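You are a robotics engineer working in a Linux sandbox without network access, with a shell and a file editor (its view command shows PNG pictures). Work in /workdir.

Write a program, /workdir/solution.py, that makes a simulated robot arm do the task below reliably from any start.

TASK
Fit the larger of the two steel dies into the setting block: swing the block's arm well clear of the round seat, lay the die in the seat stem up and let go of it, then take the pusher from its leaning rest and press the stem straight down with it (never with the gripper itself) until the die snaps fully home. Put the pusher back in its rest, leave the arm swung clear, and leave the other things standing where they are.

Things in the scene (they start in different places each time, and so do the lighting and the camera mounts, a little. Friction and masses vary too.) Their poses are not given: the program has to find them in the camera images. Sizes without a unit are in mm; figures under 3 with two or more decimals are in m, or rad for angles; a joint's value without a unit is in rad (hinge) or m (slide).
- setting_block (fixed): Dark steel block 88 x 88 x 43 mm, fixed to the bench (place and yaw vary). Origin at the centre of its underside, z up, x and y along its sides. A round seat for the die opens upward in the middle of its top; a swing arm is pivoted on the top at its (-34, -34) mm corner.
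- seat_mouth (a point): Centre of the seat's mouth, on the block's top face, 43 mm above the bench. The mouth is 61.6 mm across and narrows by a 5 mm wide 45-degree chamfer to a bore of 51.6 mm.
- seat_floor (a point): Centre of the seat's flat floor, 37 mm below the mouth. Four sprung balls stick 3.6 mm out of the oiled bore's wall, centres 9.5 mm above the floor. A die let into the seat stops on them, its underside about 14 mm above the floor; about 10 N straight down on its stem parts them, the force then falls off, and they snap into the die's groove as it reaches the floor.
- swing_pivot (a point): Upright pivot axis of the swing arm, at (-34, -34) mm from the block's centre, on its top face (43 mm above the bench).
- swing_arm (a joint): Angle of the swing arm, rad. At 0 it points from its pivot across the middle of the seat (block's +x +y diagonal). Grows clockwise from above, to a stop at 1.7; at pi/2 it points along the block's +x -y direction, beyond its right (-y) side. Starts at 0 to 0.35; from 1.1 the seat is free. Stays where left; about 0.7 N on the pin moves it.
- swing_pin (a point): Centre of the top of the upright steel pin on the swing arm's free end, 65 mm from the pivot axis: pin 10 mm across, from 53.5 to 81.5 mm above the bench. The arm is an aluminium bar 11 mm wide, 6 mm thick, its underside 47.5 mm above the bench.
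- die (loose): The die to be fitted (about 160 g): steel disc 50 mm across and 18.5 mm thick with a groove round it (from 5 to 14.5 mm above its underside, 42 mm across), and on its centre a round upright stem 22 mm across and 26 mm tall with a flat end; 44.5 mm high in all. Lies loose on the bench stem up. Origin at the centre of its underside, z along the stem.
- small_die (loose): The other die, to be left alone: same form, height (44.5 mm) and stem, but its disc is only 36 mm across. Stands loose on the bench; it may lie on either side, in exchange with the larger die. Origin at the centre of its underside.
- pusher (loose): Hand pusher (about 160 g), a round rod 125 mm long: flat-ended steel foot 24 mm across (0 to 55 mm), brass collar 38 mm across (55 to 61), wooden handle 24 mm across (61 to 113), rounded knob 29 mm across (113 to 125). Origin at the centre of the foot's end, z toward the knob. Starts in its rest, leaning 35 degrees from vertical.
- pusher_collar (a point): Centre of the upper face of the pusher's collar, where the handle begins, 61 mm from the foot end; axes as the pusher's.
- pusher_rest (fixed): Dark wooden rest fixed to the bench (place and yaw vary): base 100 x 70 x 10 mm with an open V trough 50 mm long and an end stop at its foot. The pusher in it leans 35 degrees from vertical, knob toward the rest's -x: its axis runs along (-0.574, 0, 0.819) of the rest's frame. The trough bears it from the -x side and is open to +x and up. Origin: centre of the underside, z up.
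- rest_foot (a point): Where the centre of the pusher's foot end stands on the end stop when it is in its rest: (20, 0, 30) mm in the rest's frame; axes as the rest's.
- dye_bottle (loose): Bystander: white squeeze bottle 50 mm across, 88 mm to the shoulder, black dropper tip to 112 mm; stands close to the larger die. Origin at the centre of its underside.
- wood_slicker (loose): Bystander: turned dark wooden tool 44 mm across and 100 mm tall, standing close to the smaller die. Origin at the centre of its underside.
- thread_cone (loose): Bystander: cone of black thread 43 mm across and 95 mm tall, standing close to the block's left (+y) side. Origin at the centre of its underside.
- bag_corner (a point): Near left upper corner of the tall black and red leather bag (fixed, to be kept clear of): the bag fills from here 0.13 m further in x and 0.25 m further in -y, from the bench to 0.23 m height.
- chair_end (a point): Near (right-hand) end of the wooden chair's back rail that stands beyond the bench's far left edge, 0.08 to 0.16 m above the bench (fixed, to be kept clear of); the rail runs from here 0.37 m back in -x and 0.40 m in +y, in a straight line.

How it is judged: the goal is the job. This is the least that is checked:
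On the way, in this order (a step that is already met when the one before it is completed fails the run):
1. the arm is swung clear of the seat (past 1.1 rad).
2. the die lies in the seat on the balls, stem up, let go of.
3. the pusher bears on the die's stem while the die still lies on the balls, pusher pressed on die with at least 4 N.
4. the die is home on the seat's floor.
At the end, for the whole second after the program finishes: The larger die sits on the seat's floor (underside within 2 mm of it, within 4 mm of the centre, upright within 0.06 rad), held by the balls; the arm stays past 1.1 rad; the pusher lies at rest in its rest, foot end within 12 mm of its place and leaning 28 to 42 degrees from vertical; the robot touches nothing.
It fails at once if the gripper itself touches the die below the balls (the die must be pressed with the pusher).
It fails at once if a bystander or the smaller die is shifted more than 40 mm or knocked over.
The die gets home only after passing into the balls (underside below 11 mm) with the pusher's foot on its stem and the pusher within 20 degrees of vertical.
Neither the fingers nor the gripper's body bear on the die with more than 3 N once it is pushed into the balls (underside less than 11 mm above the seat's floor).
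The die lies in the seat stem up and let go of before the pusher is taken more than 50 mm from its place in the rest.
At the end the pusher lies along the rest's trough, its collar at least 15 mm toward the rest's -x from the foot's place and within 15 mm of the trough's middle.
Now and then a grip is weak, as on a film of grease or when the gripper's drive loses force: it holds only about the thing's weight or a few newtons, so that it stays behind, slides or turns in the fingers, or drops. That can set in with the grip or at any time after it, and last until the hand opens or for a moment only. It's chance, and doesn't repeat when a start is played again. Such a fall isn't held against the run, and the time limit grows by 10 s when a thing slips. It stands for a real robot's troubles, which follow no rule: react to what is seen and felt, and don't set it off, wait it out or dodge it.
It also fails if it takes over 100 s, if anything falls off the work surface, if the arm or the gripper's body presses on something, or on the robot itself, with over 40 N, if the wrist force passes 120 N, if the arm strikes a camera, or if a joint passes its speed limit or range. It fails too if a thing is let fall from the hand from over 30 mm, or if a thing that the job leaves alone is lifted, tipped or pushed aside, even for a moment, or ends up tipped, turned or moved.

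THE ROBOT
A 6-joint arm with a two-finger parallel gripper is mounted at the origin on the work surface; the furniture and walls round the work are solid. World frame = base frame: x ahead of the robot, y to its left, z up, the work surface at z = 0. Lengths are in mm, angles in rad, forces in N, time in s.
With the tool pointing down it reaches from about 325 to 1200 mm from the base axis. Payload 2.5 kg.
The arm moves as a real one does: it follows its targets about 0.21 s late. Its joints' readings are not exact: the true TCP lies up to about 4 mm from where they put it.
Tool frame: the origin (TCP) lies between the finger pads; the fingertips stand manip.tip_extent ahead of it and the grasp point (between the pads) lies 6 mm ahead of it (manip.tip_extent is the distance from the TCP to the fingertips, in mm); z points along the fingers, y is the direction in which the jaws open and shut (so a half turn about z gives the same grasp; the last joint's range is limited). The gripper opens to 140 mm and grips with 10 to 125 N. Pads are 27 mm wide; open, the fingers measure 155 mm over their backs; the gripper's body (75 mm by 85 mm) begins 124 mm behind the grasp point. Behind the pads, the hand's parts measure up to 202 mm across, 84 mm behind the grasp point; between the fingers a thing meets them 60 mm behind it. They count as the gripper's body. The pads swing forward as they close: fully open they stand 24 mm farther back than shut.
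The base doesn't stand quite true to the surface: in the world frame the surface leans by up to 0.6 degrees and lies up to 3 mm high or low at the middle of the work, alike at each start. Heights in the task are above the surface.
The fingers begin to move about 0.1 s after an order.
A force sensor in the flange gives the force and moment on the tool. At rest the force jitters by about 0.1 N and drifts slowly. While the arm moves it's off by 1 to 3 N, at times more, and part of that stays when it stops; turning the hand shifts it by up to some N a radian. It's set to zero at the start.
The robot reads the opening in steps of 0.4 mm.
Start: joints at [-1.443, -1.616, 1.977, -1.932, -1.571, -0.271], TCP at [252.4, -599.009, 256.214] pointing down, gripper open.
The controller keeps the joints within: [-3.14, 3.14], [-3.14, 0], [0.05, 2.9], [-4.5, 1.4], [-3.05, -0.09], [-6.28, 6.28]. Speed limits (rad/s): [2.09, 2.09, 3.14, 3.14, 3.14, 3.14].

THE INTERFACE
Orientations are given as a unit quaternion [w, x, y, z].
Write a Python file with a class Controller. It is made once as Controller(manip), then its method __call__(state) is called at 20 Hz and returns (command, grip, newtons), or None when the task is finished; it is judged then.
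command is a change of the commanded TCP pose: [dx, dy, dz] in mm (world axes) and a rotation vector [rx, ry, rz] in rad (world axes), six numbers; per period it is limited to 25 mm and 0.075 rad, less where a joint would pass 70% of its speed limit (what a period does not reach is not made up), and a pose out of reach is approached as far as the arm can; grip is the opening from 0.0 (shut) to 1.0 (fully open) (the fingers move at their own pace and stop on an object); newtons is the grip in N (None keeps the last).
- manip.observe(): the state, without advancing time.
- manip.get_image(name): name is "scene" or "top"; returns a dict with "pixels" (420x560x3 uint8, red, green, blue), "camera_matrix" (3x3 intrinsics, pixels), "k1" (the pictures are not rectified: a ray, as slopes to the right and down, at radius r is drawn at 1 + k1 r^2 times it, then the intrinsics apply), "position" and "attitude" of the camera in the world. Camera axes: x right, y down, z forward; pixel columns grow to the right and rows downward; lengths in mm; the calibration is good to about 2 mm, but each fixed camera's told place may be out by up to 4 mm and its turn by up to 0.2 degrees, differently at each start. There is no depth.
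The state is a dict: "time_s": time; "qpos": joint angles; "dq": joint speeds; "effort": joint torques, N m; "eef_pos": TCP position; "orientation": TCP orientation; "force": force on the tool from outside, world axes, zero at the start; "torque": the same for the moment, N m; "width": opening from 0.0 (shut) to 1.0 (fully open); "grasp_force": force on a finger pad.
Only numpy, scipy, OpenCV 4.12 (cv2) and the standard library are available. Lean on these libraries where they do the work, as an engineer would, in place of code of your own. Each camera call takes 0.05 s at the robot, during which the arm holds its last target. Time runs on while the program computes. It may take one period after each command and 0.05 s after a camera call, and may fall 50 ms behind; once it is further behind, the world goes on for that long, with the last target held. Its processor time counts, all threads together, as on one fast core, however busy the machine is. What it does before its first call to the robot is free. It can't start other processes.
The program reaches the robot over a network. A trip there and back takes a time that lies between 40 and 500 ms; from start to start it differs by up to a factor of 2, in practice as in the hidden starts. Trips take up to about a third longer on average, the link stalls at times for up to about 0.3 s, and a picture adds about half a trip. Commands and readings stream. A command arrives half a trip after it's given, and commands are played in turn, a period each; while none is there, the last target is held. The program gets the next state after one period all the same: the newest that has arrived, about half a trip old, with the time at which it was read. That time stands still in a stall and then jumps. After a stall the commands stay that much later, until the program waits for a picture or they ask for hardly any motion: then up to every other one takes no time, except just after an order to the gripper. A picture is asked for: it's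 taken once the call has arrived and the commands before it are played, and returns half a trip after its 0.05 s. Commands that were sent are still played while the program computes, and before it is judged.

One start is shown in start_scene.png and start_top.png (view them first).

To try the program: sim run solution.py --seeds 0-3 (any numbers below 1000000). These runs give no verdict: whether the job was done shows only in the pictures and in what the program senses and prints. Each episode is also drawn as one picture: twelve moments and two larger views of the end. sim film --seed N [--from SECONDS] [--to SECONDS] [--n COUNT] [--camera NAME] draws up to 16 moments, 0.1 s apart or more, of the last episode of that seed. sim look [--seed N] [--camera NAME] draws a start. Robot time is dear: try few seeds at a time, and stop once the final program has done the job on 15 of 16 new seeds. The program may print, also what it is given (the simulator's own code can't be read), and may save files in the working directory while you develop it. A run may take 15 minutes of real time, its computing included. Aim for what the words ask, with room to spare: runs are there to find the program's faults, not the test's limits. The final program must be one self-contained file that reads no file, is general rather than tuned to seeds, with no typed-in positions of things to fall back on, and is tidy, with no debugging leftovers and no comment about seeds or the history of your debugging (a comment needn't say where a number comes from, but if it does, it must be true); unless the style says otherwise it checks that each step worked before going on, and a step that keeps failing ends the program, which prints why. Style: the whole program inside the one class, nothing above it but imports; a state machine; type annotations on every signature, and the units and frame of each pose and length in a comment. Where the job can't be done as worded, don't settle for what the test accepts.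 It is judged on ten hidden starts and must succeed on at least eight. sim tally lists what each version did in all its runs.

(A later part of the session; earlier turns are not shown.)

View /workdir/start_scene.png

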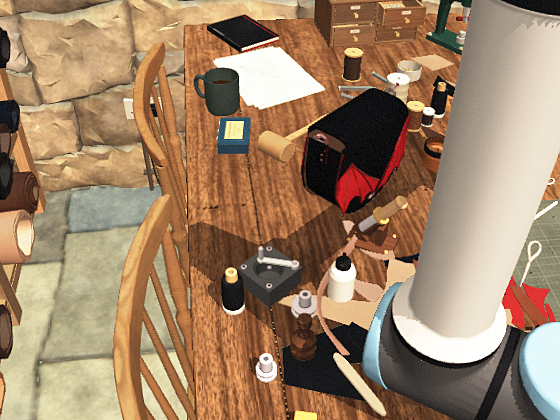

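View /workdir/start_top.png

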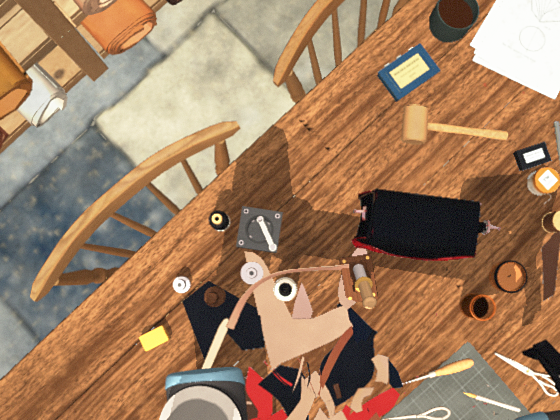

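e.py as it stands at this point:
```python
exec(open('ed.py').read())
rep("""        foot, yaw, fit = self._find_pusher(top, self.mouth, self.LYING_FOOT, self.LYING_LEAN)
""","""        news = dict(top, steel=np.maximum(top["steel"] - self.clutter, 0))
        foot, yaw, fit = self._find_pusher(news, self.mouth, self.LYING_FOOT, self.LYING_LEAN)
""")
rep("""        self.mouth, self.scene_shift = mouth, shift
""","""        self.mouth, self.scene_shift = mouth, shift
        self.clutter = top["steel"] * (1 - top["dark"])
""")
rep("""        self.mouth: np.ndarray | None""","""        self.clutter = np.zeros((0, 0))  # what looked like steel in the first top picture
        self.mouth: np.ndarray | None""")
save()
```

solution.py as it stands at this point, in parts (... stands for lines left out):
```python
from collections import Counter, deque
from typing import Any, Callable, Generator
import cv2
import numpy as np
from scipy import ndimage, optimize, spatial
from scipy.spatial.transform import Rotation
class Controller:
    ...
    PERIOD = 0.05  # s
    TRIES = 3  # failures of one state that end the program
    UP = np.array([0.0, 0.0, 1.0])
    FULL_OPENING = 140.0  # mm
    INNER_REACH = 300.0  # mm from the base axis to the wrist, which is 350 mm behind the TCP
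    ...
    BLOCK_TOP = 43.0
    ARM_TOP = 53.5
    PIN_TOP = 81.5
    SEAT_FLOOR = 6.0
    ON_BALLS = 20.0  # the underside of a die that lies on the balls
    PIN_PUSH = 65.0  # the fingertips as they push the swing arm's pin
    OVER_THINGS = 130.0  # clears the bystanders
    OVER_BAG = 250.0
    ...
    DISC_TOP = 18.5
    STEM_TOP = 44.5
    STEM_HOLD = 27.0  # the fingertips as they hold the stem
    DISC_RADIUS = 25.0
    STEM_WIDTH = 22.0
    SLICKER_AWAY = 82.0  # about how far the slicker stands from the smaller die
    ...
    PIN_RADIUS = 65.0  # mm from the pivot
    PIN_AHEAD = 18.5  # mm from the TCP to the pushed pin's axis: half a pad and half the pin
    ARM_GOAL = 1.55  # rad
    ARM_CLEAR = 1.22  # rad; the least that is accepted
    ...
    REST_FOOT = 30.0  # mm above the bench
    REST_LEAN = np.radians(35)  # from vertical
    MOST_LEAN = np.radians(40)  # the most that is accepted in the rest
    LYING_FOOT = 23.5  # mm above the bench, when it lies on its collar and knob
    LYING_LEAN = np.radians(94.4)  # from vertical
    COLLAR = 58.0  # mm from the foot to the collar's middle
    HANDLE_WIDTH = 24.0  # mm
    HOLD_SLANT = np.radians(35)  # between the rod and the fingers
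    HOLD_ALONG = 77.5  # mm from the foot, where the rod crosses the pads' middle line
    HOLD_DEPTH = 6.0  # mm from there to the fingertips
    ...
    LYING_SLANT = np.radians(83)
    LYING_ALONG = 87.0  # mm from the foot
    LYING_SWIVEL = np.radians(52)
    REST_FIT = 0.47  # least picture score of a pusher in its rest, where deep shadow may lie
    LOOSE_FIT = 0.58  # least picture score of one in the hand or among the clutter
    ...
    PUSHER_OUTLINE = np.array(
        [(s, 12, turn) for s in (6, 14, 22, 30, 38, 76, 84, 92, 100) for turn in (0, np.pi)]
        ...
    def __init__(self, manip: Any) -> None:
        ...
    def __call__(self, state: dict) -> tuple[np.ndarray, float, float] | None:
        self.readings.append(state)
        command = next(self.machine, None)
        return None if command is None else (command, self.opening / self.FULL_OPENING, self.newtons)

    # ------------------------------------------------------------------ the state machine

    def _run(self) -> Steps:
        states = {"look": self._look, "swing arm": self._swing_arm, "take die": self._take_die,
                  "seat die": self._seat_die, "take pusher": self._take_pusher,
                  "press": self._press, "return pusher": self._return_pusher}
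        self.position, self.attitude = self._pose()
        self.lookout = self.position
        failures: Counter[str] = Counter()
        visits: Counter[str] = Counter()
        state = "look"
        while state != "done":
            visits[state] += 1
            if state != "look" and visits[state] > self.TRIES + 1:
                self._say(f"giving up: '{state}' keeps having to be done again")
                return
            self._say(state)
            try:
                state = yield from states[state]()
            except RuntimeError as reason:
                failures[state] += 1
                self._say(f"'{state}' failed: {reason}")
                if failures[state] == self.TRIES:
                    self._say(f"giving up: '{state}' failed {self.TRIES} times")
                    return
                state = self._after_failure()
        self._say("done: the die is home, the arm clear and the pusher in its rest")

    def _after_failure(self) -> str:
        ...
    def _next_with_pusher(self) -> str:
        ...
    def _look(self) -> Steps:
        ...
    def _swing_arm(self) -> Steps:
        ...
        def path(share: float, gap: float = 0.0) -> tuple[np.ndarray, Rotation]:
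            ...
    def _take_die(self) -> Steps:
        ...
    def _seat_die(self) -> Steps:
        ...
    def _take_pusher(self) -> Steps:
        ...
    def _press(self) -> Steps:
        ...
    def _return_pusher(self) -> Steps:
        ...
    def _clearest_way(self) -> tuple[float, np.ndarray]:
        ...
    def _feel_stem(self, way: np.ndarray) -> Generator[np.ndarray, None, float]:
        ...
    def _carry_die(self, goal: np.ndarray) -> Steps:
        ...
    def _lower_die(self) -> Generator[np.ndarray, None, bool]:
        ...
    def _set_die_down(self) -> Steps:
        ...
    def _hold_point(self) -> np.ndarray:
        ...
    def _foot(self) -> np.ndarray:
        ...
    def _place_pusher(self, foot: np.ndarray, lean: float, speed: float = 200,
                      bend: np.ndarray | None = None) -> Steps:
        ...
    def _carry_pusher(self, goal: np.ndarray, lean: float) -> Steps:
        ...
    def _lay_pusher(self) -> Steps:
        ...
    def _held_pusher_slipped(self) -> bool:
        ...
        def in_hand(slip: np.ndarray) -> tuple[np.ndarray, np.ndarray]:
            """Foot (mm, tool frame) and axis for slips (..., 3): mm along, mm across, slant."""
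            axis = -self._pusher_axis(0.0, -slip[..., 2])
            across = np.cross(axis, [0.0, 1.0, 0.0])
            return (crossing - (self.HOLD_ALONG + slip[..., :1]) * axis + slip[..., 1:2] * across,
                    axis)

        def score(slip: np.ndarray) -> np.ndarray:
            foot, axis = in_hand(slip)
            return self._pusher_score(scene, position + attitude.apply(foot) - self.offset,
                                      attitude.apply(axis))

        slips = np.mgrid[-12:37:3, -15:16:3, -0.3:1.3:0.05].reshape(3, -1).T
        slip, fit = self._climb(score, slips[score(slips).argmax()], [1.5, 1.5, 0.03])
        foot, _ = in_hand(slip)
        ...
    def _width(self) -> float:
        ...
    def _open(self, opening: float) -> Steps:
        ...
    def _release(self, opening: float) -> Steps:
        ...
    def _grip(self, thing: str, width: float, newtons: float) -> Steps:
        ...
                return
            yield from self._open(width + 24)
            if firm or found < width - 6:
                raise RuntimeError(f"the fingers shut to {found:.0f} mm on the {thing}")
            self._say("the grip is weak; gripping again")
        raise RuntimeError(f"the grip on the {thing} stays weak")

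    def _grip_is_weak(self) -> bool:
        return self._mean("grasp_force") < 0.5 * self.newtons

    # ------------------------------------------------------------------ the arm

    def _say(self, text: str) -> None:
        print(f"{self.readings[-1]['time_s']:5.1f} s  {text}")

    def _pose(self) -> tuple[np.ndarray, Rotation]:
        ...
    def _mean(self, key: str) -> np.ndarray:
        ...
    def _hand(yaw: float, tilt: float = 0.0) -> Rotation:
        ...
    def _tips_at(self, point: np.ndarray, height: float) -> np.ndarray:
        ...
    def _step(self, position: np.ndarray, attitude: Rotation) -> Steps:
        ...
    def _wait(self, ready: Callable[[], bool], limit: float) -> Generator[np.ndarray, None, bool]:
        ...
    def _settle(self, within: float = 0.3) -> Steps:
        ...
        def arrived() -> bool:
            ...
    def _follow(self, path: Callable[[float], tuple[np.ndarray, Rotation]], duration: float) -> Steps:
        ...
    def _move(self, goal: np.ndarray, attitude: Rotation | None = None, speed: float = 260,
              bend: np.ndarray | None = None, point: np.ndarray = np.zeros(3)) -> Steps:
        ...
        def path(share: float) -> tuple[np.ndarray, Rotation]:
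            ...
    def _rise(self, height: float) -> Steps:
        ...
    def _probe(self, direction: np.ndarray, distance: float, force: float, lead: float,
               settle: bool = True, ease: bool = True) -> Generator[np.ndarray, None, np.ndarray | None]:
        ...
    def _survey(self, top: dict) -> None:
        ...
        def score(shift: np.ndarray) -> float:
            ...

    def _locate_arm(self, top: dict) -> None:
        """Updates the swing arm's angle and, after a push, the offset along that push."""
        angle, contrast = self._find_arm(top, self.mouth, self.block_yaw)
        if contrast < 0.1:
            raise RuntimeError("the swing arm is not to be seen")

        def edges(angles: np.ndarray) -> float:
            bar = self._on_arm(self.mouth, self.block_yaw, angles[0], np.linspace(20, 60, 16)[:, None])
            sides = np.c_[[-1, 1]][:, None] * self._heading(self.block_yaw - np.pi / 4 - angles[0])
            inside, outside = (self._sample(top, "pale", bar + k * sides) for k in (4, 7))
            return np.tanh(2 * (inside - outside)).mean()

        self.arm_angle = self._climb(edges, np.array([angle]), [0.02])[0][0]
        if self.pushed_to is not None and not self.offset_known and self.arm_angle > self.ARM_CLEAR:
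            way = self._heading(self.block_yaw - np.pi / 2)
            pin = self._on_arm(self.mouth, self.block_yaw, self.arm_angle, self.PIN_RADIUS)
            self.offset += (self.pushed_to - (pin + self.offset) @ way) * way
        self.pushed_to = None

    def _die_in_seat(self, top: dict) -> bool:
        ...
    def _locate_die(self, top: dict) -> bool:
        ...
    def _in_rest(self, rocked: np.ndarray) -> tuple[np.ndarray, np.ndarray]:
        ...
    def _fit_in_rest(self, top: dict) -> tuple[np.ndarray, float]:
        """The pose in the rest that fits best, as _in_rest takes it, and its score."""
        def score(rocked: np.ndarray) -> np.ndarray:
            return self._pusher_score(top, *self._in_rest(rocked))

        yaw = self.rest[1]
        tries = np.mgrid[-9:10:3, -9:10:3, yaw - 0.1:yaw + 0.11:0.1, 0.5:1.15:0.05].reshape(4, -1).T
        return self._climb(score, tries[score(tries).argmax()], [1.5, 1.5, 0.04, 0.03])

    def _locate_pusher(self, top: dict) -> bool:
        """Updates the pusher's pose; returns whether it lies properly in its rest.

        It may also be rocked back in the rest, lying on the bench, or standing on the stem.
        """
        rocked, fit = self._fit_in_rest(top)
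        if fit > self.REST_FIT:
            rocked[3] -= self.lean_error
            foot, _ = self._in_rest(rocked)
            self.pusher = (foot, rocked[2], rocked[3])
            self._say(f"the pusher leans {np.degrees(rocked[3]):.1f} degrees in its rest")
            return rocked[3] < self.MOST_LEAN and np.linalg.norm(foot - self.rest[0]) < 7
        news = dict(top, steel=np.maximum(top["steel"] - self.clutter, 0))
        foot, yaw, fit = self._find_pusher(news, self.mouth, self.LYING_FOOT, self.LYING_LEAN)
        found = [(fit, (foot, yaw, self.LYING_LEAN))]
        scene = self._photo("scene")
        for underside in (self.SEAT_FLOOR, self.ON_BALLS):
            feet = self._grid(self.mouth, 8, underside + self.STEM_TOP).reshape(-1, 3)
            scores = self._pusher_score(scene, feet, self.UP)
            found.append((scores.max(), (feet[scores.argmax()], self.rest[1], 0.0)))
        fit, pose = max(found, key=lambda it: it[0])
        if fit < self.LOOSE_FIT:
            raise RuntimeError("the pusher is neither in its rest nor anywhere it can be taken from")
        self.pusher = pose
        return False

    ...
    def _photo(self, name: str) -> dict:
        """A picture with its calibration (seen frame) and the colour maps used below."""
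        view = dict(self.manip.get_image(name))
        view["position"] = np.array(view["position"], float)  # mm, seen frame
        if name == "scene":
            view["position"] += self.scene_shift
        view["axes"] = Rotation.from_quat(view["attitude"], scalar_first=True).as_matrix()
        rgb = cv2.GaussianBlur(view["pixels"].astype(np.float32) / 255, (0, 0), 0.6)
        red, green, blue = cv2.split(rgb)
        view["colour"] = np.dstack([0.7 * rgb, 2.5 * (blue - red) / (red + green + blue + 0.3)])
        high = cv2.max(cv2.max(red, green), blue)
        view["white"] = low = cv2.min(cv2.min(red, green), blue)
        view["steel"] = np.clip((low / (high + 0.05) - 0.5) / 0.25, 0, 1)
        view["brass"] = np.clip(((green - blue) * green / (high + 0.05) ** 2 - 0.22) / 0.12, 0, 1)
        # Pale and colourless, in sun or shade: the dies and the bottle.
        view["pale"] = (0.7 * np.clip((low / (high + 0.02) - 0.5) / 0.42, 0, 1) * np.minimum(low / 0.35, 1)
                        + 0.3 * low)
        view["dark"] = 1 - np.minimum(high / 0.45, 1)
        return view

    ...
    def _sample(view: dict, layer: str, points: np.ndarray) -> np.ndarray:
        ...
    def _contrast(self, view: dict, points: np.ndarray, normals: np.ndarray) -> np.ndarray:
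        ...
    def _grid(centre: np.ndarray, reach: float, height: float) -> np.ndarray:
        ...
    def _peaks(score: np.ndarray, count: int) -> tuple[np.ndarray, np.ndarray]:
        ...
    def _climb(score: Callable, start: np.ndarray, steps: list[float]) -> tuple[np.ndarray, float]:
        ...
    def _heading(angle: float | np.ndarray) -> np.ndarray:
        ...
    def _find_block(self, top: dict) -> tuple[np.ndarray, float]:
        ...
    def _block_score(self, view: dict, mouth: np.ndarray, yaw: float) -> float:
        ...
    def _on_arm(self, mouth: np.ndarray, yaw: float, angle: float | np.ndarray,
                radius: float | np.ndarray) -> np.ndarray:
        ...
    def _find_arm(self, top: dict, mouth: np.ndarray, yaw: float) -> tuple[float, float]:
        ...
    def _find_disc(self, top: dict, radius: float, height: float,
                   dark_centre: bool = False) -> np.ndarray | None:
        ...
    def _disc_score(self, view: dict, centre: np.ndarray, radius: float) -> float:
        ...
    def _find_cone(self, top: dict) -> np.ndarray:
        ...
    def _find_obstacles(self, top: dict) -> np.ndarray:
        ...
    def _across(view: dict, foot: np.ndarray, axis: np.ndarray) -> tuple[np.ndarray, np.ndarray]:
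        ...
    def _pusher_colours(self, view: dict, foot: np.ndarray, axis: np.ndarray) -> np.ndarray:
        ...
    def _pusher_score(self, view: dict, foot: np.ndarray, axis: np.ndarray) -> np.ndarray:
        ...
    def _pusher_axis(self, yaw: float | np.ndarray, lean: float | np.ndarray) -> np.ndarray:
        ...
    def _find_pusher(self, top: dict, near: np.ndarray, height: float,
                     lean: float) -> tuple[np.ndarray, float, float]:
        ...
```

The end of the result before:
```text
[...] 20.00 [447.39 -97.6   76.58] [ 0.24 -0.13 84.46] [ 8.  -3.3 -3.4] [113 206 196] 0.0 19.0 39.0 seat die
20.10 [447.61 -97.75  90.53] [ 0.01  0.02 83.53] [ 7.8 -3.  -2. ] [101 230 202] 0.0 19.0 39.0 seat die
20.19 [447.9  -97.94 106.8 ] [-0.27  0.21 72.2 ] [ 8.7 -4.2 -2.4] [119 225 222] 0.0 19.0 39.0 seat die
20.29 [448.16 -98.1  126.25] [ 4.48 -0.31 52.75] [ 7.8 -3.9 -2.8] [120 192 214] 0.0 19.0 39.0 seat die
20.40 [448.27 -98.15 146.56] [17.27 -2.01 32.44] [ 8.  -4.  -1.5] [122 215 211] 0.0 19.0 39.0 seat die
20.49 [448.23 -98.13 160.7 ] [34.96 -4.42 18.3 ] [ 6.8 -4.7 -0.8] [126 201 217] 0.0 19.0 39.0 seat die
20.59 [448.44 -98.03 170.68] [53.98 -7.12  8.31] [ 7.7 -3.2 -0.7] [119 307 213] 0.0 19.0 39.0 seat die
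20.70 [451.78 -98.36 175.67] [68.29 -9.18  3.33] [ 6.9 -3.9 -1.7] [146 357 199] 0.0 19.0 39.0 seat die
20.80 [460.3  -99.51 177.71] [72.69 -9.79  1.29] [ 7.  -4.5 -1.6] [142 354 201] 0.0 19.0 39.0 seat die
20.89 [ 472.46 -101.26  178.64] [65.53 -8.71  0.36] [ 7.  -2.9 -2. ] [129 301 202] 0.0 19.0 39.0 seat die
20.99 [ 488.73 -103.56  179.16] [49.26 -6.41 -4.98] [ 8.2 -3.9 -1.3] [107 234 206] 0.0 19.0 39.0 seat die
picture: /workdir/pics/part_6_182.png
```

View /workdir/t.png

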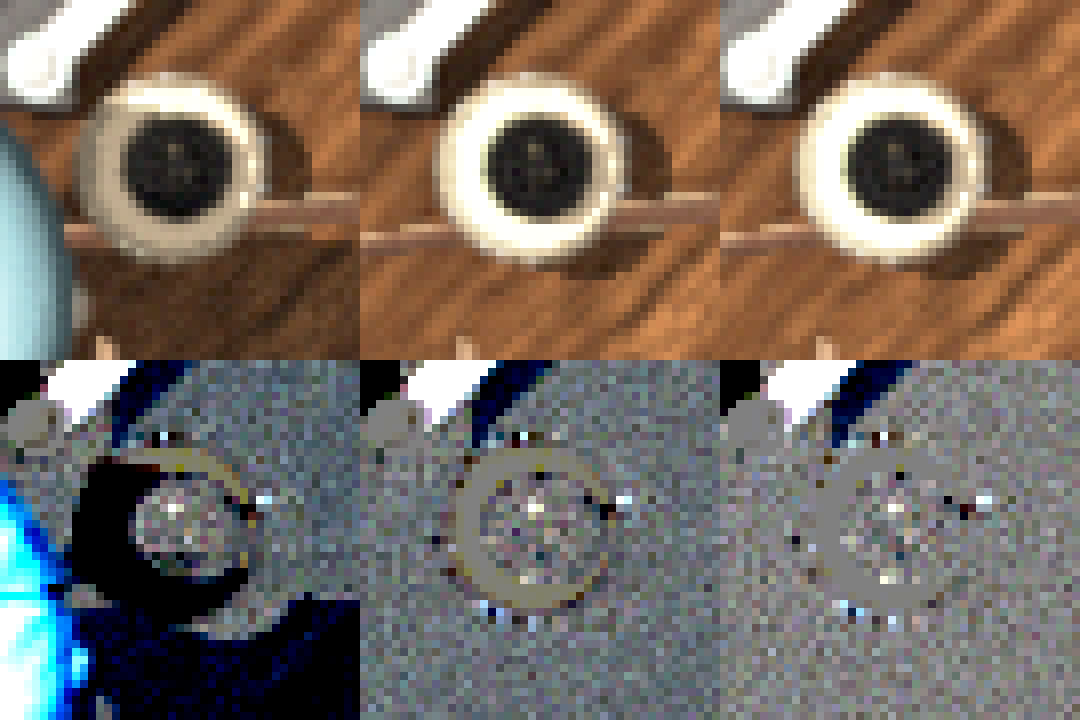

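```bash
cd /workdir && cat > lint.py <<'EOF'
import ast,re
src=open('solution.py').read(); t=ast.parse(src)
print([type(n).__name__ for n in t.body])
for n in ast.walk(t):
    if isinstance(n,ast.FunctionDef):
        if n.returns is None or any(a.annotation is None and a.arg!='self' for a in n.args.args): print('ann',n.name)
        if len(re.findall(r'\b'+n.name+r'\b',src))<2: print('unused',n.name)
        if not ast.get_docstring(n): print('nodoc',n.name)
for c in set(re.findall(r'^    ([A-Z_]+) =',src,re.M))|set(re.findall(r'self\.([a-z_]+)(?::[^=\n]*)? =',src)):
    if len(re.findall(r'\b'+c+r'\b',src))<2: print('unused',c)
for i,l in enumerate(src.split('\n')):
    if len(l)>105 or re.search(r'seed|dbg|debug|open\(\x27',l): print(i+1,len(l),l)
print(len(src.split('\n')))
EOF
python3 lint.py; sed -n 150,275p solution.py; grep -n '"white"\]\|"dark"\|"brass"' solution.py
```

```text
['ImportFrom', 'ImportFrom', 'Import', 'Import', 'ImportFrom', 'ImportFrom', 'ClassDef']
unused __init__
nodoc __init__
unused __call__
nodoc __call__
nodoc _run
nodoc _grip_is_weak
nodoc _say
nodoc score
nodoc arrived
nodoc path
nodoc edges
nodoc score
766 107         view["pale"] = (0.7 * np.clip((low / (high + 0.02) - 0.5) / 0.42, 0, 1) * np.minimum(low / 0.35, 1)
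978

    def _after_failure(self) -> str:
        """The state to go on with, by what the hand holds."""
        if self.holding == "die":
            return "seat die"
        if self.holding == "pusher":
            return self._next_with_pusher()
        return "look"

    def _next_with_pusher(self) -> str:
        """A pusher picked off the bench goes back to its rest first, to be taken afresh."""
        return "return pusher" if self.pressed or self.swivel else "press"

    def _look(self) -> Steps:
        """Takes the arm out of the way and picks the next step from what the top camera shows."""
        if np.linalg.norm(self.position - self.lookout) > 1:
            yield from self._rise(self.OVER_BAG)
            yield from self._move(self.lookout, self._hand(self.attitude.as_euler("ZYX")[0]))
            yield from self._settle(3.0)
        top = self._photo("top")
        if self.mouth is None:
            self._survey(top)
        self._locate_arm(top)
        self.seated = self.seated or self._locate_die(top)
        if self.arm_angle < self.ARM_CLEAR:
            return "swing arm"
        if not self.seated:
            return "take die"
        return "done" if self._locate_pusher(top) and self.pressed else "take pusher"

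    def _swing_arm(self) -> Steps:
        """Touches the pin's top for the height, then pushes the pin round with the fingers' side.

        The hand ends with its narrow side to the block's right, where the bag stands.
        """
        first, last = self.block_yaw - np.pi / 4 - self.arm_angle, self.block_yaw - np.pi / 2

        def path(share: float, gap: float = 0.0) -> tuple[np.ndarray, Rotation]:
            """TCP pose (mm, robot frame) gap mm behind the pin, that share of the way round."""
            push = first + share * (last - first)
            angle = self.arm_angle + share * (self.ARM_GOAL - self.arm_angle)
            pin = self._on_arm(self.mouth, self.block_yaw, angle, self.PIN_RADIUS)
            behind = pin - (self.PIN_AHEAD + gap) * self._heading(push)
            return self._tips_at(behind, self.PIN_PUSH), self._hand(push)

        self.opening = 4.0
        pin = self._on_arm(self.mouth, self.block_yaw, self.arm_angle, self.PIN_RADIUS)
        over_pin = self._tips_at(pin, self.PIN_TOP + 7)
        yield from self._move(np.r_[over_pin[:2], self.position[2]], self._hand(first))
        yield from self._move(over_pin)
        if (yield from self._probe(-self.UP, 17, force=2.5, lead=2.0)) is None:
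            raise RuntimeError("the swing arm's pin is not where it was seen")
        self.offset[2] = self.position[2] - self.tip - self.PIN_TOP
        yield from self._move(self.position + 6 * self.UP)
        start, _ = path(0.0, gap=11.0)
        yield from self._move(np.r_[start[:2], self.position[2]], speed=50)
        yield from self._move(start, speed=40)
        yield from self._move(*path(0.0), speed=60)
        yield from self._follow(path, 1.8)
        yield from self._settle(0.5)
        self.pushed_to = self._pose()[0] @ self._heading(last) + self.PIN_AHEAD
        yield from self._move(*path(1.0, gap=5.0))
        yield from self._rise(self.OVER_THINGS)
        if self.seated:
            return "look"
        yield from self._move(self._tips_at(self.die, self.OVER_THINGS))
        yield from self._settle(5.0)
        self._locate_arm(self._photo("top"))
        if self.arm_angle < self.ARM_CLEAR:
            raise RuntimeError(f"the swing arm stands at only {self.arm_angle:.2f} rad")
        self._say(f"the swing arm stands at {self.arm_angle:.2f} rad")
        return "take die"

    def _take_die(self) -> Steps:
        """Grips the stem and lifts the die; the first time, feels the stem for the offset."""
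        turn, way = self._clearest_way()
        self.opening = 48.0
        hold = self._tips_at(self.die, self.die[2] + self.STEM_HOLD)
        yield from self._move(np.r_[hold[:2], self.position[2]],
                              self._hand(self.block_yaw - np.pi / 2 + turn))
        yield from self._move(hold + 30 * self.UP)
        yield from self._move(hold, speed=50)
        if not self.offset_known:
            unknown = self._heading(self.block_yaw)  # the pin has given the other two axes
            self.offset += (yield from self._feel_stem(way)) / (way @ unknown) * unknown
            self.offset_known = True
            self._say(f"robot frame minus seen frame: {self.offset.round(1)} mm")
            yield from self._move(self._tips_at(self.die, self.die[2] + self.STEM_HOLD))
        yield from self._settle(3.0)
        yield from self._grip("die", self.STEM_WIDTH, 40.0)
        yield from self._move(self.position + 15 * self.UP, speed=40)
        yield from self._settle(3.0)
        if self.faltered:
            yield from self._set_die_down()
            raise RuntimeError("the die did not sit firmly in the fingers")
        return "seat die"

    def _seat_die(self) -> Steps:
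        """Lays the die on the balls, lets go, and checks from above the rest that it lies there."""
        yield from self._carry_die(self.mouth)
        yield from self._move(self._tips_at(self.mouth, self.BLOCK_TOP + 22 + self.STEM_HOLD))
        yield from self._move(self._tips_at(self.mouth, self.BLOCK_TOP + 3 + self.STEM_HOLD), speed=40)
        if not (yield from self._lower_die()):
            self.offset_known = False
            yield from self._carry_die(self.die)
            yield from self._set_die_down()
            raise RuntimeError("the die does not go into the seat")
        yield from self._release(40.0)
        height = self.OVER_THINGS + 60
        yield from self._rise(height)
        above_rest = self._tips_at(self._hold_point(), height)
        yield from self._move(above_rest, self._hand(self.rest[1]),
                              bend=np.r_[above_rest[0], self.position[1:]])
        yield from self._settle(5.0)
        self.seated = self._die_in_seat(self._photo("top"))
        if not self.seated:
            raise RuntimeError("the die is not to be seen in the seat")
        return "take pusher"

    def _take_pusher(self) -> Steps:
        """Grips the pusher's handle, lifts it a little and checks that it has come along."""
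        foot, yaw, lean = self.pusher
        lying = lean == self.LYING_LEAN
        slant = self.LYING_SLANT if lying else self.HOLD_SLANT
        attitude = self._hand(yaw, slant - lean)
        fingers = attitude.apply(self.UP)
664:        self.clutter = top["steel"] * (1 - top["dark"])
762:        view["white"] = low = cv2.min(cv2.min(red, green), blue)
764:        view["brass"] = np.clip(((green - blue) * green / (high + 0.05) ** 2 - 0.22) / 0.12, 0, 1)
768:        view["dark"] = 1 - np.minimum(high / 0.45, 1)
903:        thread = self._sample(top, "dark", places[:, None] + 80 * self.UP + 15 * spokes)
904:        core = self._sample(top, "dark", places[:, None] + 95 * self.UP + 7 * spokes)
940:        brass = 0.25 + 0.75 * self._sample(view, "brass", collar).mean(axis=-1)  # dull in shadow
962:        lit_steel = self._sample(top, "steel", grid) * (1 - self._sample(top, "dark", grid))
```

```bash
cd /workdir && cat > e.py <<'EOF'
exec(open('ed.py').read())
rep('''        view["pale"] = (0.7 * np.clip((low / (high + 0.02) - 0.5) / 0.42, 0, 1) * np.minimum(low / 0.35, 1)
                        + 0.3 * low)
''','''        colourless = np.clip((low / (high + 0.02) - 0.5) / 0.42, 0, 1)
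        view["pale"] = 0.7 * colourless * np.minimum(low / 0.35, 1) + 0.3 * low
''')
rep("in sun or shade: the dies and the bottle.","in light or shade: the dies, the bottle and the swing arm.")
rep('''    def _run(self) -> Steps:
''','''    def _run(self) -> Steps:
        """Runs state after state until the job is done or one of them keeps failing."""
''')
rep('''    def _grip_is_weak(self) -> bool:
''','''    def _grip_is_weak(self) -> bool:
        """Whether the pads press with less than half the force ordered."""
''')
rep('''        def edges(angles: np.ndarray) -> float:
''','''        def edges(angles: np.ndarray) -> float:
            """Fall in paleness across the bar's two edges, for an arm at angles[0] (rad)."""
''')
rep('''        def score(slip: np.ndarray) -> np.ndarray:
''','''        def score(slip: np.ndarray) -> np.ndarray:
            """Fit in the picture for slips as in_hand takes them."""
''')
rep('''        def score(rocked: np.ndarray) -> np.ndarray:
''','''        def score(rocked: np.ndarray) -> np.ndarray:
            """Fit in the picture for poses as _in_rest takes them."""
''')
rep('''        """Updates the swing arm's angle and, after a push, the offset along that push."""
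''','''        """Updates the swing arm's angle and, after a push, the offset along that push.

        The pin stays where the fingers left it, so its place is then known in both frames.
        """
''')
rep("""        news = dict(top,""","""        changed = dict(top,""")
rep("self._find_pusher(news,","self._find_pusher(changed,")
save()
EOF
python3 e.py; python3 lint.py | tail -4; sim run solution.py --seeds 300-307 2>&1 | grep -v '  \(look\|swing arm\|take die\|seat die\|press\|return pusher\|take pusher\)$'
```

```text
nodoc _say
nodoc arrived
nodoc path
986
seed 300: ran (72.13 s, 2.77 s of it while the program computed)
  peaks (forces smoothed over 0.04 s; joint_speed as a share of its limit): {'wrist_N': 35.54, 'joint_speed': 0.48}
  printed:
     14.6 s  the swing arm stands at 1.53 rad
     17.9 s  robot frame minus seen frame: [-0.1 -0.8 -2.7] mm
     29.5 s  the die stops -0.3 mm off the balls' height, after giving way by [0. 0.] mm
     42.2 s  'take pusher' failed: the pusher did not sit firmly in the fingers
     44.8 s  the pusher leans 36.3 degrees in its rest
     58.6 s  met the stem 66.6 mm above the bench and pressed 13.8 mm
     70.5 s  the pusher leans 34.7 degrees in its rest
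     70.5 s  done: the die is home, the arm clear and the pusher in its rest
seed 301: ran (74.02 s, 2.86 s of it while the program computed)
  peaks (forces smoothed over 0.04 s; joint_speed as a share of its limit): {'wrist_N': 35.48, 'joint_speed': 0.49}
  printed:
     14.9 s  the swing arm stands at 1.60 rad
     18.6 s  robot frame minus seen frame: [ 3.3  3.6 -2.9] mm
     32.0 s  the die stops -0.6 mm off the balls' height, after giving way by [-1.1 -0.4] mm
     44.5 s  'take pusher' failed: the pusher did not sit firmly in the fingers
     47.0 s  the pusher leans 38.4 degrees in its rest
     60.5 s  met the stem 65.8 mm above the bench and pressed 13.6 mm
     72.3 s  the pusher leans 35.7 degrees in its rest
     72.3 s  done: the die is home, the arm clear and the pusher in its rest
seed 302: ran (61.35 s, 1.68 s of it while the program computed)
  peaks (forces smoothed over 0.04 s; joint_speed as a share of its limit): {'wrist_N': 35.58, 'joint_speed': 0.49}
  printed:
     14.0 s  the swing arm stands at 1.55 rad
     18.0 s  robot frame minus seen frame: [-7.6 -0.1 -2.6] mm
     30.2 s  the die stops 0.9 mm off the balls' height, after giving way by [0. 0.] mm
     47.4 s  met the stem 66.5 mm above the bench and pressed 14.0 mm
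     59.7 s  the pusher leans 36.6 degrees in its rest
     59.7 s  done: the die is home, the arm clear and the pusher in its rest
seed 303: ran (56.24 s, 1.78 s of it while the program computed)
  peaks (forces smoothed over 0.04 s; joint_speed as a share of its limit): {'wrist_N': 33.31, 'joint_speed': 0.5}
  printed:
     13.5 s  the swing arm stands at 1.53 rad
     16.3 s  robot frame minus seen frame: [-6.2 -1.  -2.4] mm
     27.4 s  the die stops -0.2 mm off the balls' height, after giving way by [0. 0.] mm
     43.1 s  met the stem 66.1 mm above the bench and pressed 13.8 mm
     54.8 s  the pusher leans 35.4 degrees in its rest
     54.8 s  done: the die is home, the arm clear and the pusher in its rest
seed 304: ran (56.27 s, 1.05 s of it while the program computed)
  peaks (forces smoothed over 0.04 s; joint_speed as a share of its limit): {'wrist_N': 37.18, 'joint_speed': 0.52}
  printed:
     13.0 s  the swing arm stands at 1.42 rad
     16.3 s  robot frame minus seen frame: [ 0.2 -6.  -2.6] mm
     27.0 s  the die stops 0.9 mm off the balls' height, after giving way by [0. 0.] mm
     42.8 s  met the stem 66.5 mm above the bench and pressed 13.9 mm
     54.7 s  the pusher leans 34.9 degrees in its rest
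     54.7 s  done: the die is home, the arm clear and the pusher in its rest
seed 305: ran (63.3 s, 1.38 s of it while the program computed)
  peaks (forces smoothed over 0.04 s; joint_speed as a share of its limit): {'wrist_N': 37.17, 'joint_speed': 0.48}
  printed:
     14.2 s  the swing arm stands at 1.43 rad
     18.0 s  robot frame minus seen frame: [-1.  -5.9 -2.6] mm
     31.9 s  the die stops -0.4 mm off the balls' height, after giving way by [-0.8 -0.9] mm
     49.2 s  met the stem 67.1 mm above the bench and pressed 13.8 mm
     61.6 s  the pusher leans 35.7 degrees in its rest
     61.6 s  done: the die is home, the arm clear and the pusher in its rest
seed 306: ran (58.52 s, 0.71 s of it while the program computed)
  peaks (forces smoothed over 0.04 s; joint_speed as a share of its limit): {'wrist_N': 37.48, 'joint_speed': 0.49}
  printed:
     13.1 s  the swing arm stands at 1.49 rad
     16.6 s  robot frame minus seen frame: [-1.7 -3.  -2.9] mm
     29.7 s  the die stops -0.9 mm off the balls' height, after giving way by [-0.8 -0.9] mm
     45.2 s  met the stem 66.1 mm above the bench and pressed 13.8 mm
     57.0 s  the pusher leans 35.3 degrees in its rest
     57.0 s  done: the die is home, the arm clear and the pusher in its rest
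seed 307: ran (58.86 s, 1.05 s of it while the program computed)
  peaks (forces smoothed over 0.04 s; joint_speed as a share of its limit): {'wrist_N': 37.52, 'joint_speed': 0.5}
  printed:
     13.7 s  the swing arm stands at 1.41 rad
     17.0 s  robot frame minus seen frame: [-3.1 -7.6 -2.5] mm
     29.6 s  the die stops -0.3 mm off the balls' height, after giving way by [-0.5 -1.1] mm
     45.5 s  met the stem 66.7 mm above the bench and pressed 13.7 mm
     57.3 s  the pusher leans 35.2 degrees in its rest
     57.3 s  done: the die is home, the arm clear and the pusher in its rest
seed 300 drawn, picture: /workdir/pics/film_62_300.png
seed 301 drawn, picture: /workdir/pics/film_62_301.png
seed 302 drawn, picture: /workdir/pics/film_62_302.png
seed 303 drawn, picture: /workdir/pics/film_62_303.png
seed 304 drawn, picture: /workdir/pics/film_62_304.png
seed 305 drawn, picture: /workdir/pics/film_62_305.png
seed 306 drawn, picture: /workdir/pics/film_62_306.png
seed 307 drawn, picture: /workdir/pics/film_62_307.png
8 run
```

```bash
cd /workdir && sim run solution.py --seeds 308-315 2>&1 | grep -v '  \(look\|swing arm\|take die\|seat die\|press\|return pusher\|take pusher\)$'
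```

```text
seed 308: ran (59.3 s, 1.14 s of it while the program computed)
  peaks (forces smoothed over 0.04 s; joint_speed as a share of its limit): {'wrist_N': 37.32, 'joint_speed': 0.48}
  printed:
     13.4 s  the swing arm stands at 1.52 rad
     16.8 s  robot frame minus seen frame: [-0.5 -1.4 -2.6] mm
     29.1 s  the die stops 0.6 mm off the balls' height, after giving way by [ 1.2 -0.1] mm
     45.3 s  met the stem 66.2 mm above the bench and pressed 13.9 mm
     57.7 s  the pusher leans 35.0 degrees in its rest
     57.7 s  done: the die is home, the arm clear and the pusher in its rest
seed 309: ran (58.08 s, 1.12 s of it while the program computed)
  peaks (forces smoothed over 0.04 s; joint_speed as a share of its limit): {'wrist_N': 36.96, 'joint_speed': 0.49}
  printed:
     13.0 s  the swing arm stands at 1.57 rad
     17.4 s  robot frame minus seen frame: [-10.2   0.4  -3. ] mm
     29.4 s  the die stops 0.5 mm off the balls' height, after giving way by [ 0.6 -1. ] mm
     44.8 s  met the stem 67.1 mm above the bench and pressed 13.9 mm
     56.5 s  the pusher leans 35.5 degrees in its rest
     56.5 s  done: the die is home, the arm clear and the pusher in its rest
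seed 310: ran (59.91 s, 1.41 s of it while the program computed)
  peaks (forces smoothed over 0.04 s; joint_speed as a share of its limit): {'wrist_N': 36.41, 'joint_speed': 0.5}
  printed:
     13.9 s  the swing arm stands at 1.48 rad
     17.4 s  robot frame minus seen frame: [ 0.  -3.2 -2.5] mm
     29.2 s  the die stops -0.2 mm off the balls' height, after giving way by [0. 0.] mm
     46.0 s  met the stem 66.7 mm above the bench and pressed 13.7 mm
     58.3 s  the pusher leans 35.1 degrees in its rest
     58.3 s  done: the die is home, the arm clear and the pusher in its rest
seed 311: ran (75.46 s, 1.69 s of it while the program computed)
  peaks (forces smoothed over 0.04 s; joint_speed as a share of its limit): {'wrist_N': 38.77, 'joint_speed': 0.49}
  printed:
     13.7 s  the swing arm stands at 1.49 rad
     16.7 s  robot frame minus seen frame: [-6.1 -3.3 -2.8] mm
     30.1 s  the die stops -0.7 mm off the balls' height, after giving way by [-1.1 -0.5] mm
     38.2 s  the pusher's foot has slipped by 12 mm
     44.9 s  'take pusher' failed: the pusher did not sit firmly in the fingers
     47.4 s  the pusher leans 35.1 degrees in its rest
     61.2 s  met the stem 66.7 mm above the bench and pressed 13.7 mm
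     73.5 s  the pusher leans 35.1 degrees in its rest
     73.5 s  done: the die is home, the arm clear and the pusher in its rest
seed 312: ran (60.66 s, 1.44 s of it while the program computed)
  peaks (forces smoothed over 0.04 s; joint_speed as a share of its limit): {'wrist_N': 39.17, 'joint_speed': 0.55}
  printed:
     13.2 s  the swing arm stands at 1.56 rad
     17.7 s  robot frame minus seen frame: [ 2.6  0.2 -2.8] mm
     29.6 s  the die stops 0.7 mm off the balls' height, after giving way by [0. 0.] mm
     46.4 s  met the stem 65.8 mm above the bench and pressed 13.7 mm
     59.0 s  the pusher leans 35.2 degrees in its rest
     59.0 s  done: the die is home, the arm clear and the pusher in its rest
seed 313: ran (58.0 s, 0.99 s of it while the program computed)
  peaks (forces smoothed over 0.04 s; joint_speed as a share of its limit): {'wrist_N': 33.93, 'joint_speed': 0.47}
  printed:
     13.1 s  the swing arm stands at 1.38 rad
     16.4 s  robot frame minus seen frame: [-2.1 -8.1 -2.8] mm
     28.8 s  the die stops -0.2 mm off the balls' height, after giving way by [-0.7 -0.9] mm
     44.8 s  met the stem 66.5 mm above the bench and pressed 13.6 mm
     56.5 s  the pusher leans 35.8 degrees in its rest
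     56.5 s  done: the die is home, the arm clear and the pusher in its rest
seed 314: ran (61.23 s, 1.87 s of it while the program computed)
  peaks (forces smoothed over 0.04 s; joint_speed as a share of its limit): {'wrist_N': 35.56, 'joint_speed': 0.51}
  printed:
     14.4 s  the swing arm stands at 1.53 rad
     17.9 s  robot frame minus seen frame: [ 0.4 -0.8 -2.6] mm
     31.2 s  the die stops -0.2 mm off the balls' height, after giving way by [-0.8 -0.8] mm
     47.5 s  met the stem 66.7 mm above the bench and pressed 13.8 mm
     59.6 s  the pusher leans 35.7 degrees in its rest
     59.6 s  done: the die is home, the arm clear and the pusher in its rest
seed 315: ran (59.49 s, 2.49 s of it while the program computed)
  peaks (forces smoothed over 0.04 s; joint_speed as a share of its limit): {'wrist_N': 36.28, 'joint_speed': 0.5}
  printed:
     14.5 s  the swing arm stands at 1.55 rad
     18.2 s  robot frame minus seen frame: [ 2.8  0.6 -2.5] mm
     29.6 s  the die stops 0.9 mm off the balls' height, after giving way by [0. 0.] mm
     45.8 s  met the stem 66.7 mm above the bench and pressed 13.9 mm
     57.9 s  the pusher leans 34.7 degrees in its rest
     57.9 s  done: the die is home, the arm clear and the pusher in its rest
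seed 308 drawn, picture: /workdir/pics/film_70_308.png
seed 309 drawn, picture: /workdir/pics/film_70_309.png
seed 310 drawn, picture: /workdir/pics/film_70_310.png
seed 311 drawn, picture: /workdir/pics/film_70_311.png
seed 312 drawn, picture: /workdir/pics/film_70_312.png
seed 313 drawn, picture: /workdir/pics/film_70_313.png
seed 314 drawn, picture: /workdir/pics/film_70_314.png
seed 315 drawn, picture: /workdir/pics/film_70_315.png
8 run
```

```bash
cd /workdir && for s in $(seq 300 315); do sim film --seed $s --camera top --n 2; done; python3 -c "
import cv2,glob
print(cv2.imread(sorted(glob.glob('pics/part_*_300.png'))[-1]).shape)"; sim tally
```

```text
picture: /workdir/pics/part_7_300.png
picture: /workdir/pics/part_8_301.png
picture: /workdir/pics/part_9_302.png
picture: /workdir/pics/part_10_303.png
picture: /workdir/pics/part_11_304.png
picture: /workdir/pics/part_12_305.png
picture: /workdir/pics/part_13_306.png
picture: /workdir/pics/part_14_307.png
picture: /workdir/pics/part_15_308.png
picture: /workdir/pics/part_16_309.png
picture: /workdir/pics/part_17_310.png
picture: /workdir/pics/part_18_311.png
picture: /workdir/pics/part_19_312.png
picture: /workdir/pics/part_20_313.png
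picture: /workdir/pics/part_21_314.png
picture: /workdir/pics/part_22_315.png
(450, 1200, 3)
versions 1-11: 30 runs
version 12, injB.py: 1 runs, on seeds 9; peak wrist force 13 N, highest fall 104 mm, largest shift of a thing to be left alone 37 mm
version 13, injC.py: 1 runs, on seeds 10; peak wrist force 33 N, highest fall 1 mm, largest shift of a thing to be left alone 0 mm
version 14, injE.py: 1 runs, on seeds 11; peak wrist force 33 N, highest fall 105 mm, largest shift of a thing to be left alone 5 mm
version 15, injB.py: 1 runs, on seeds 9; peak wrist force 33 N, highest fall 86 mm, largest shift of a thing to be left alone 35 mm
version 16, injC.py: 1 runs, on seeds 10; peak wrist force 32 N, highest fall 2 mm, largest shift of a thing to be left alone 0 mm
version 17, injE.py: 1 runs, on seeds 11; peak wrist force 29 N, highest fall 69 mm, largest shift of a thing to be left alone 145 mm
version 18, injD.py: 1 runs, on seeds 8; peak wrist force 38 N, highest fall 1 mm, largest shift of a thing to be left alone 0 mm
version 19, dev.py: 4 runs, on seeds 12-15; peak wrist force 38 N, highest fall 2 mm, largest shift of a thing to be left alone 0 mm
version 20, lay.py: 1 runs, on seeds 14; peak wrist force 43 N, highest fall 0 mm, largest shift of a thing to be left alone 0 mm
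version 21, dev.py: 8 runs, on seeds 14-21; peak wrist force 37 N, highest fall 1 mm, largest shift of a thing to be left alone 0 mm
version 22, dev.py: 4 runs, on seeds 20,132,182,187; peak wrist force 36 N, highest fall 2 mm, largest shift of a thing to be left alone 0 mm
version 23, solution.py as it stands: 16 runs, on seeds 300-315; peak wrist force 39 N, highest fall 2 mm, largest shift of a thing to be left alone 0 mm
```

```bash
cd /workdir && python3 -c "
import cv2,glob,numpy as np
T=[]
for s in range(300,316):
    im=cv2.imread(glob.glob('pics/part_*_%d.png'%s)[0]); a,b=im[180:350,160:450],im[180:350,760:1050]
    o=np.hstack([a,b,cv2.absdiff(a,b)]); cv2.putText(o,str(s),(2,14),0,.5,(0,255,0)); T.append(o)
cv2.imwrite('t.png',np.vstack([np.hstack(T[i:i+2]) for i in range(0,16,2)]))"
```

View /workdir/t.png

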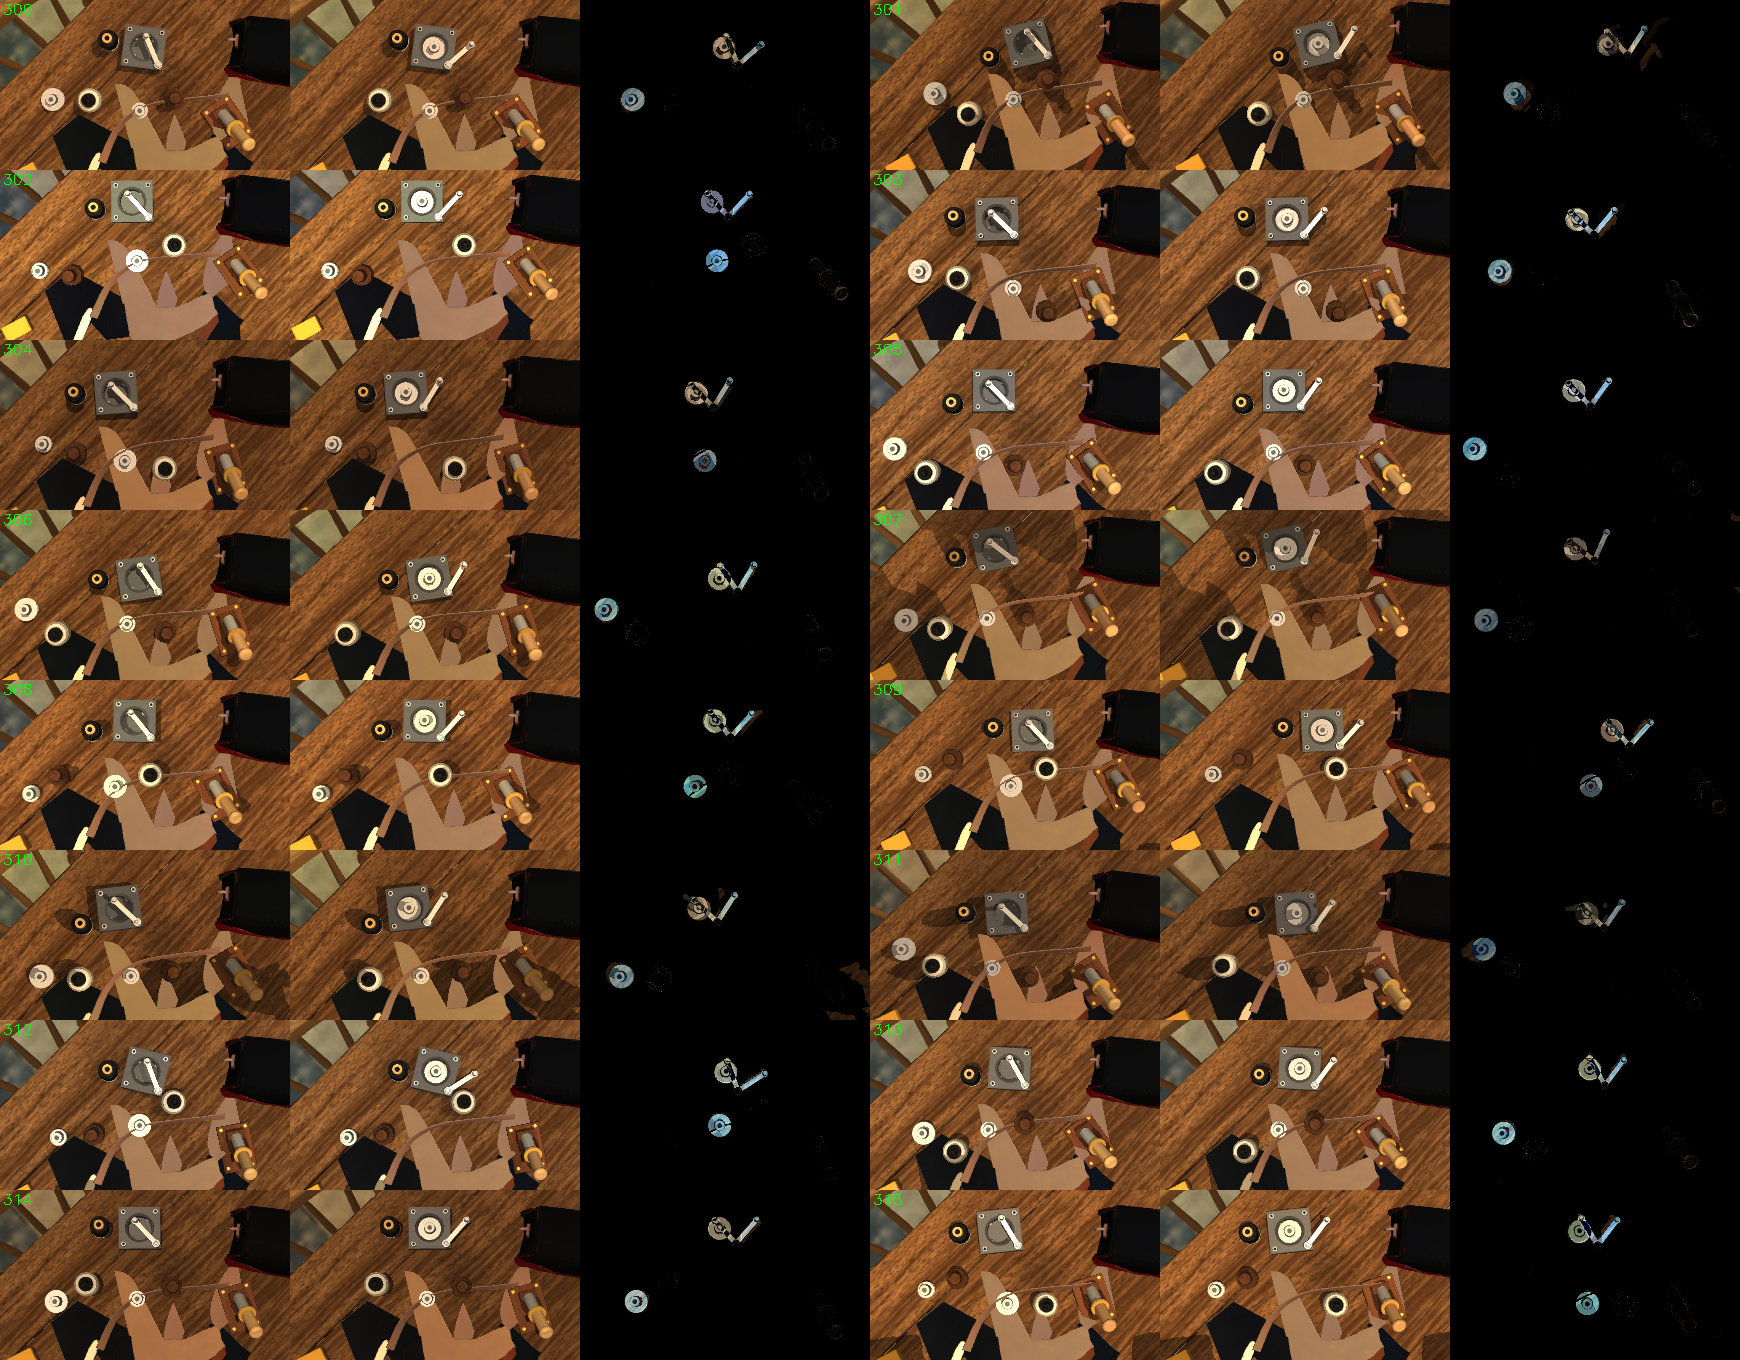

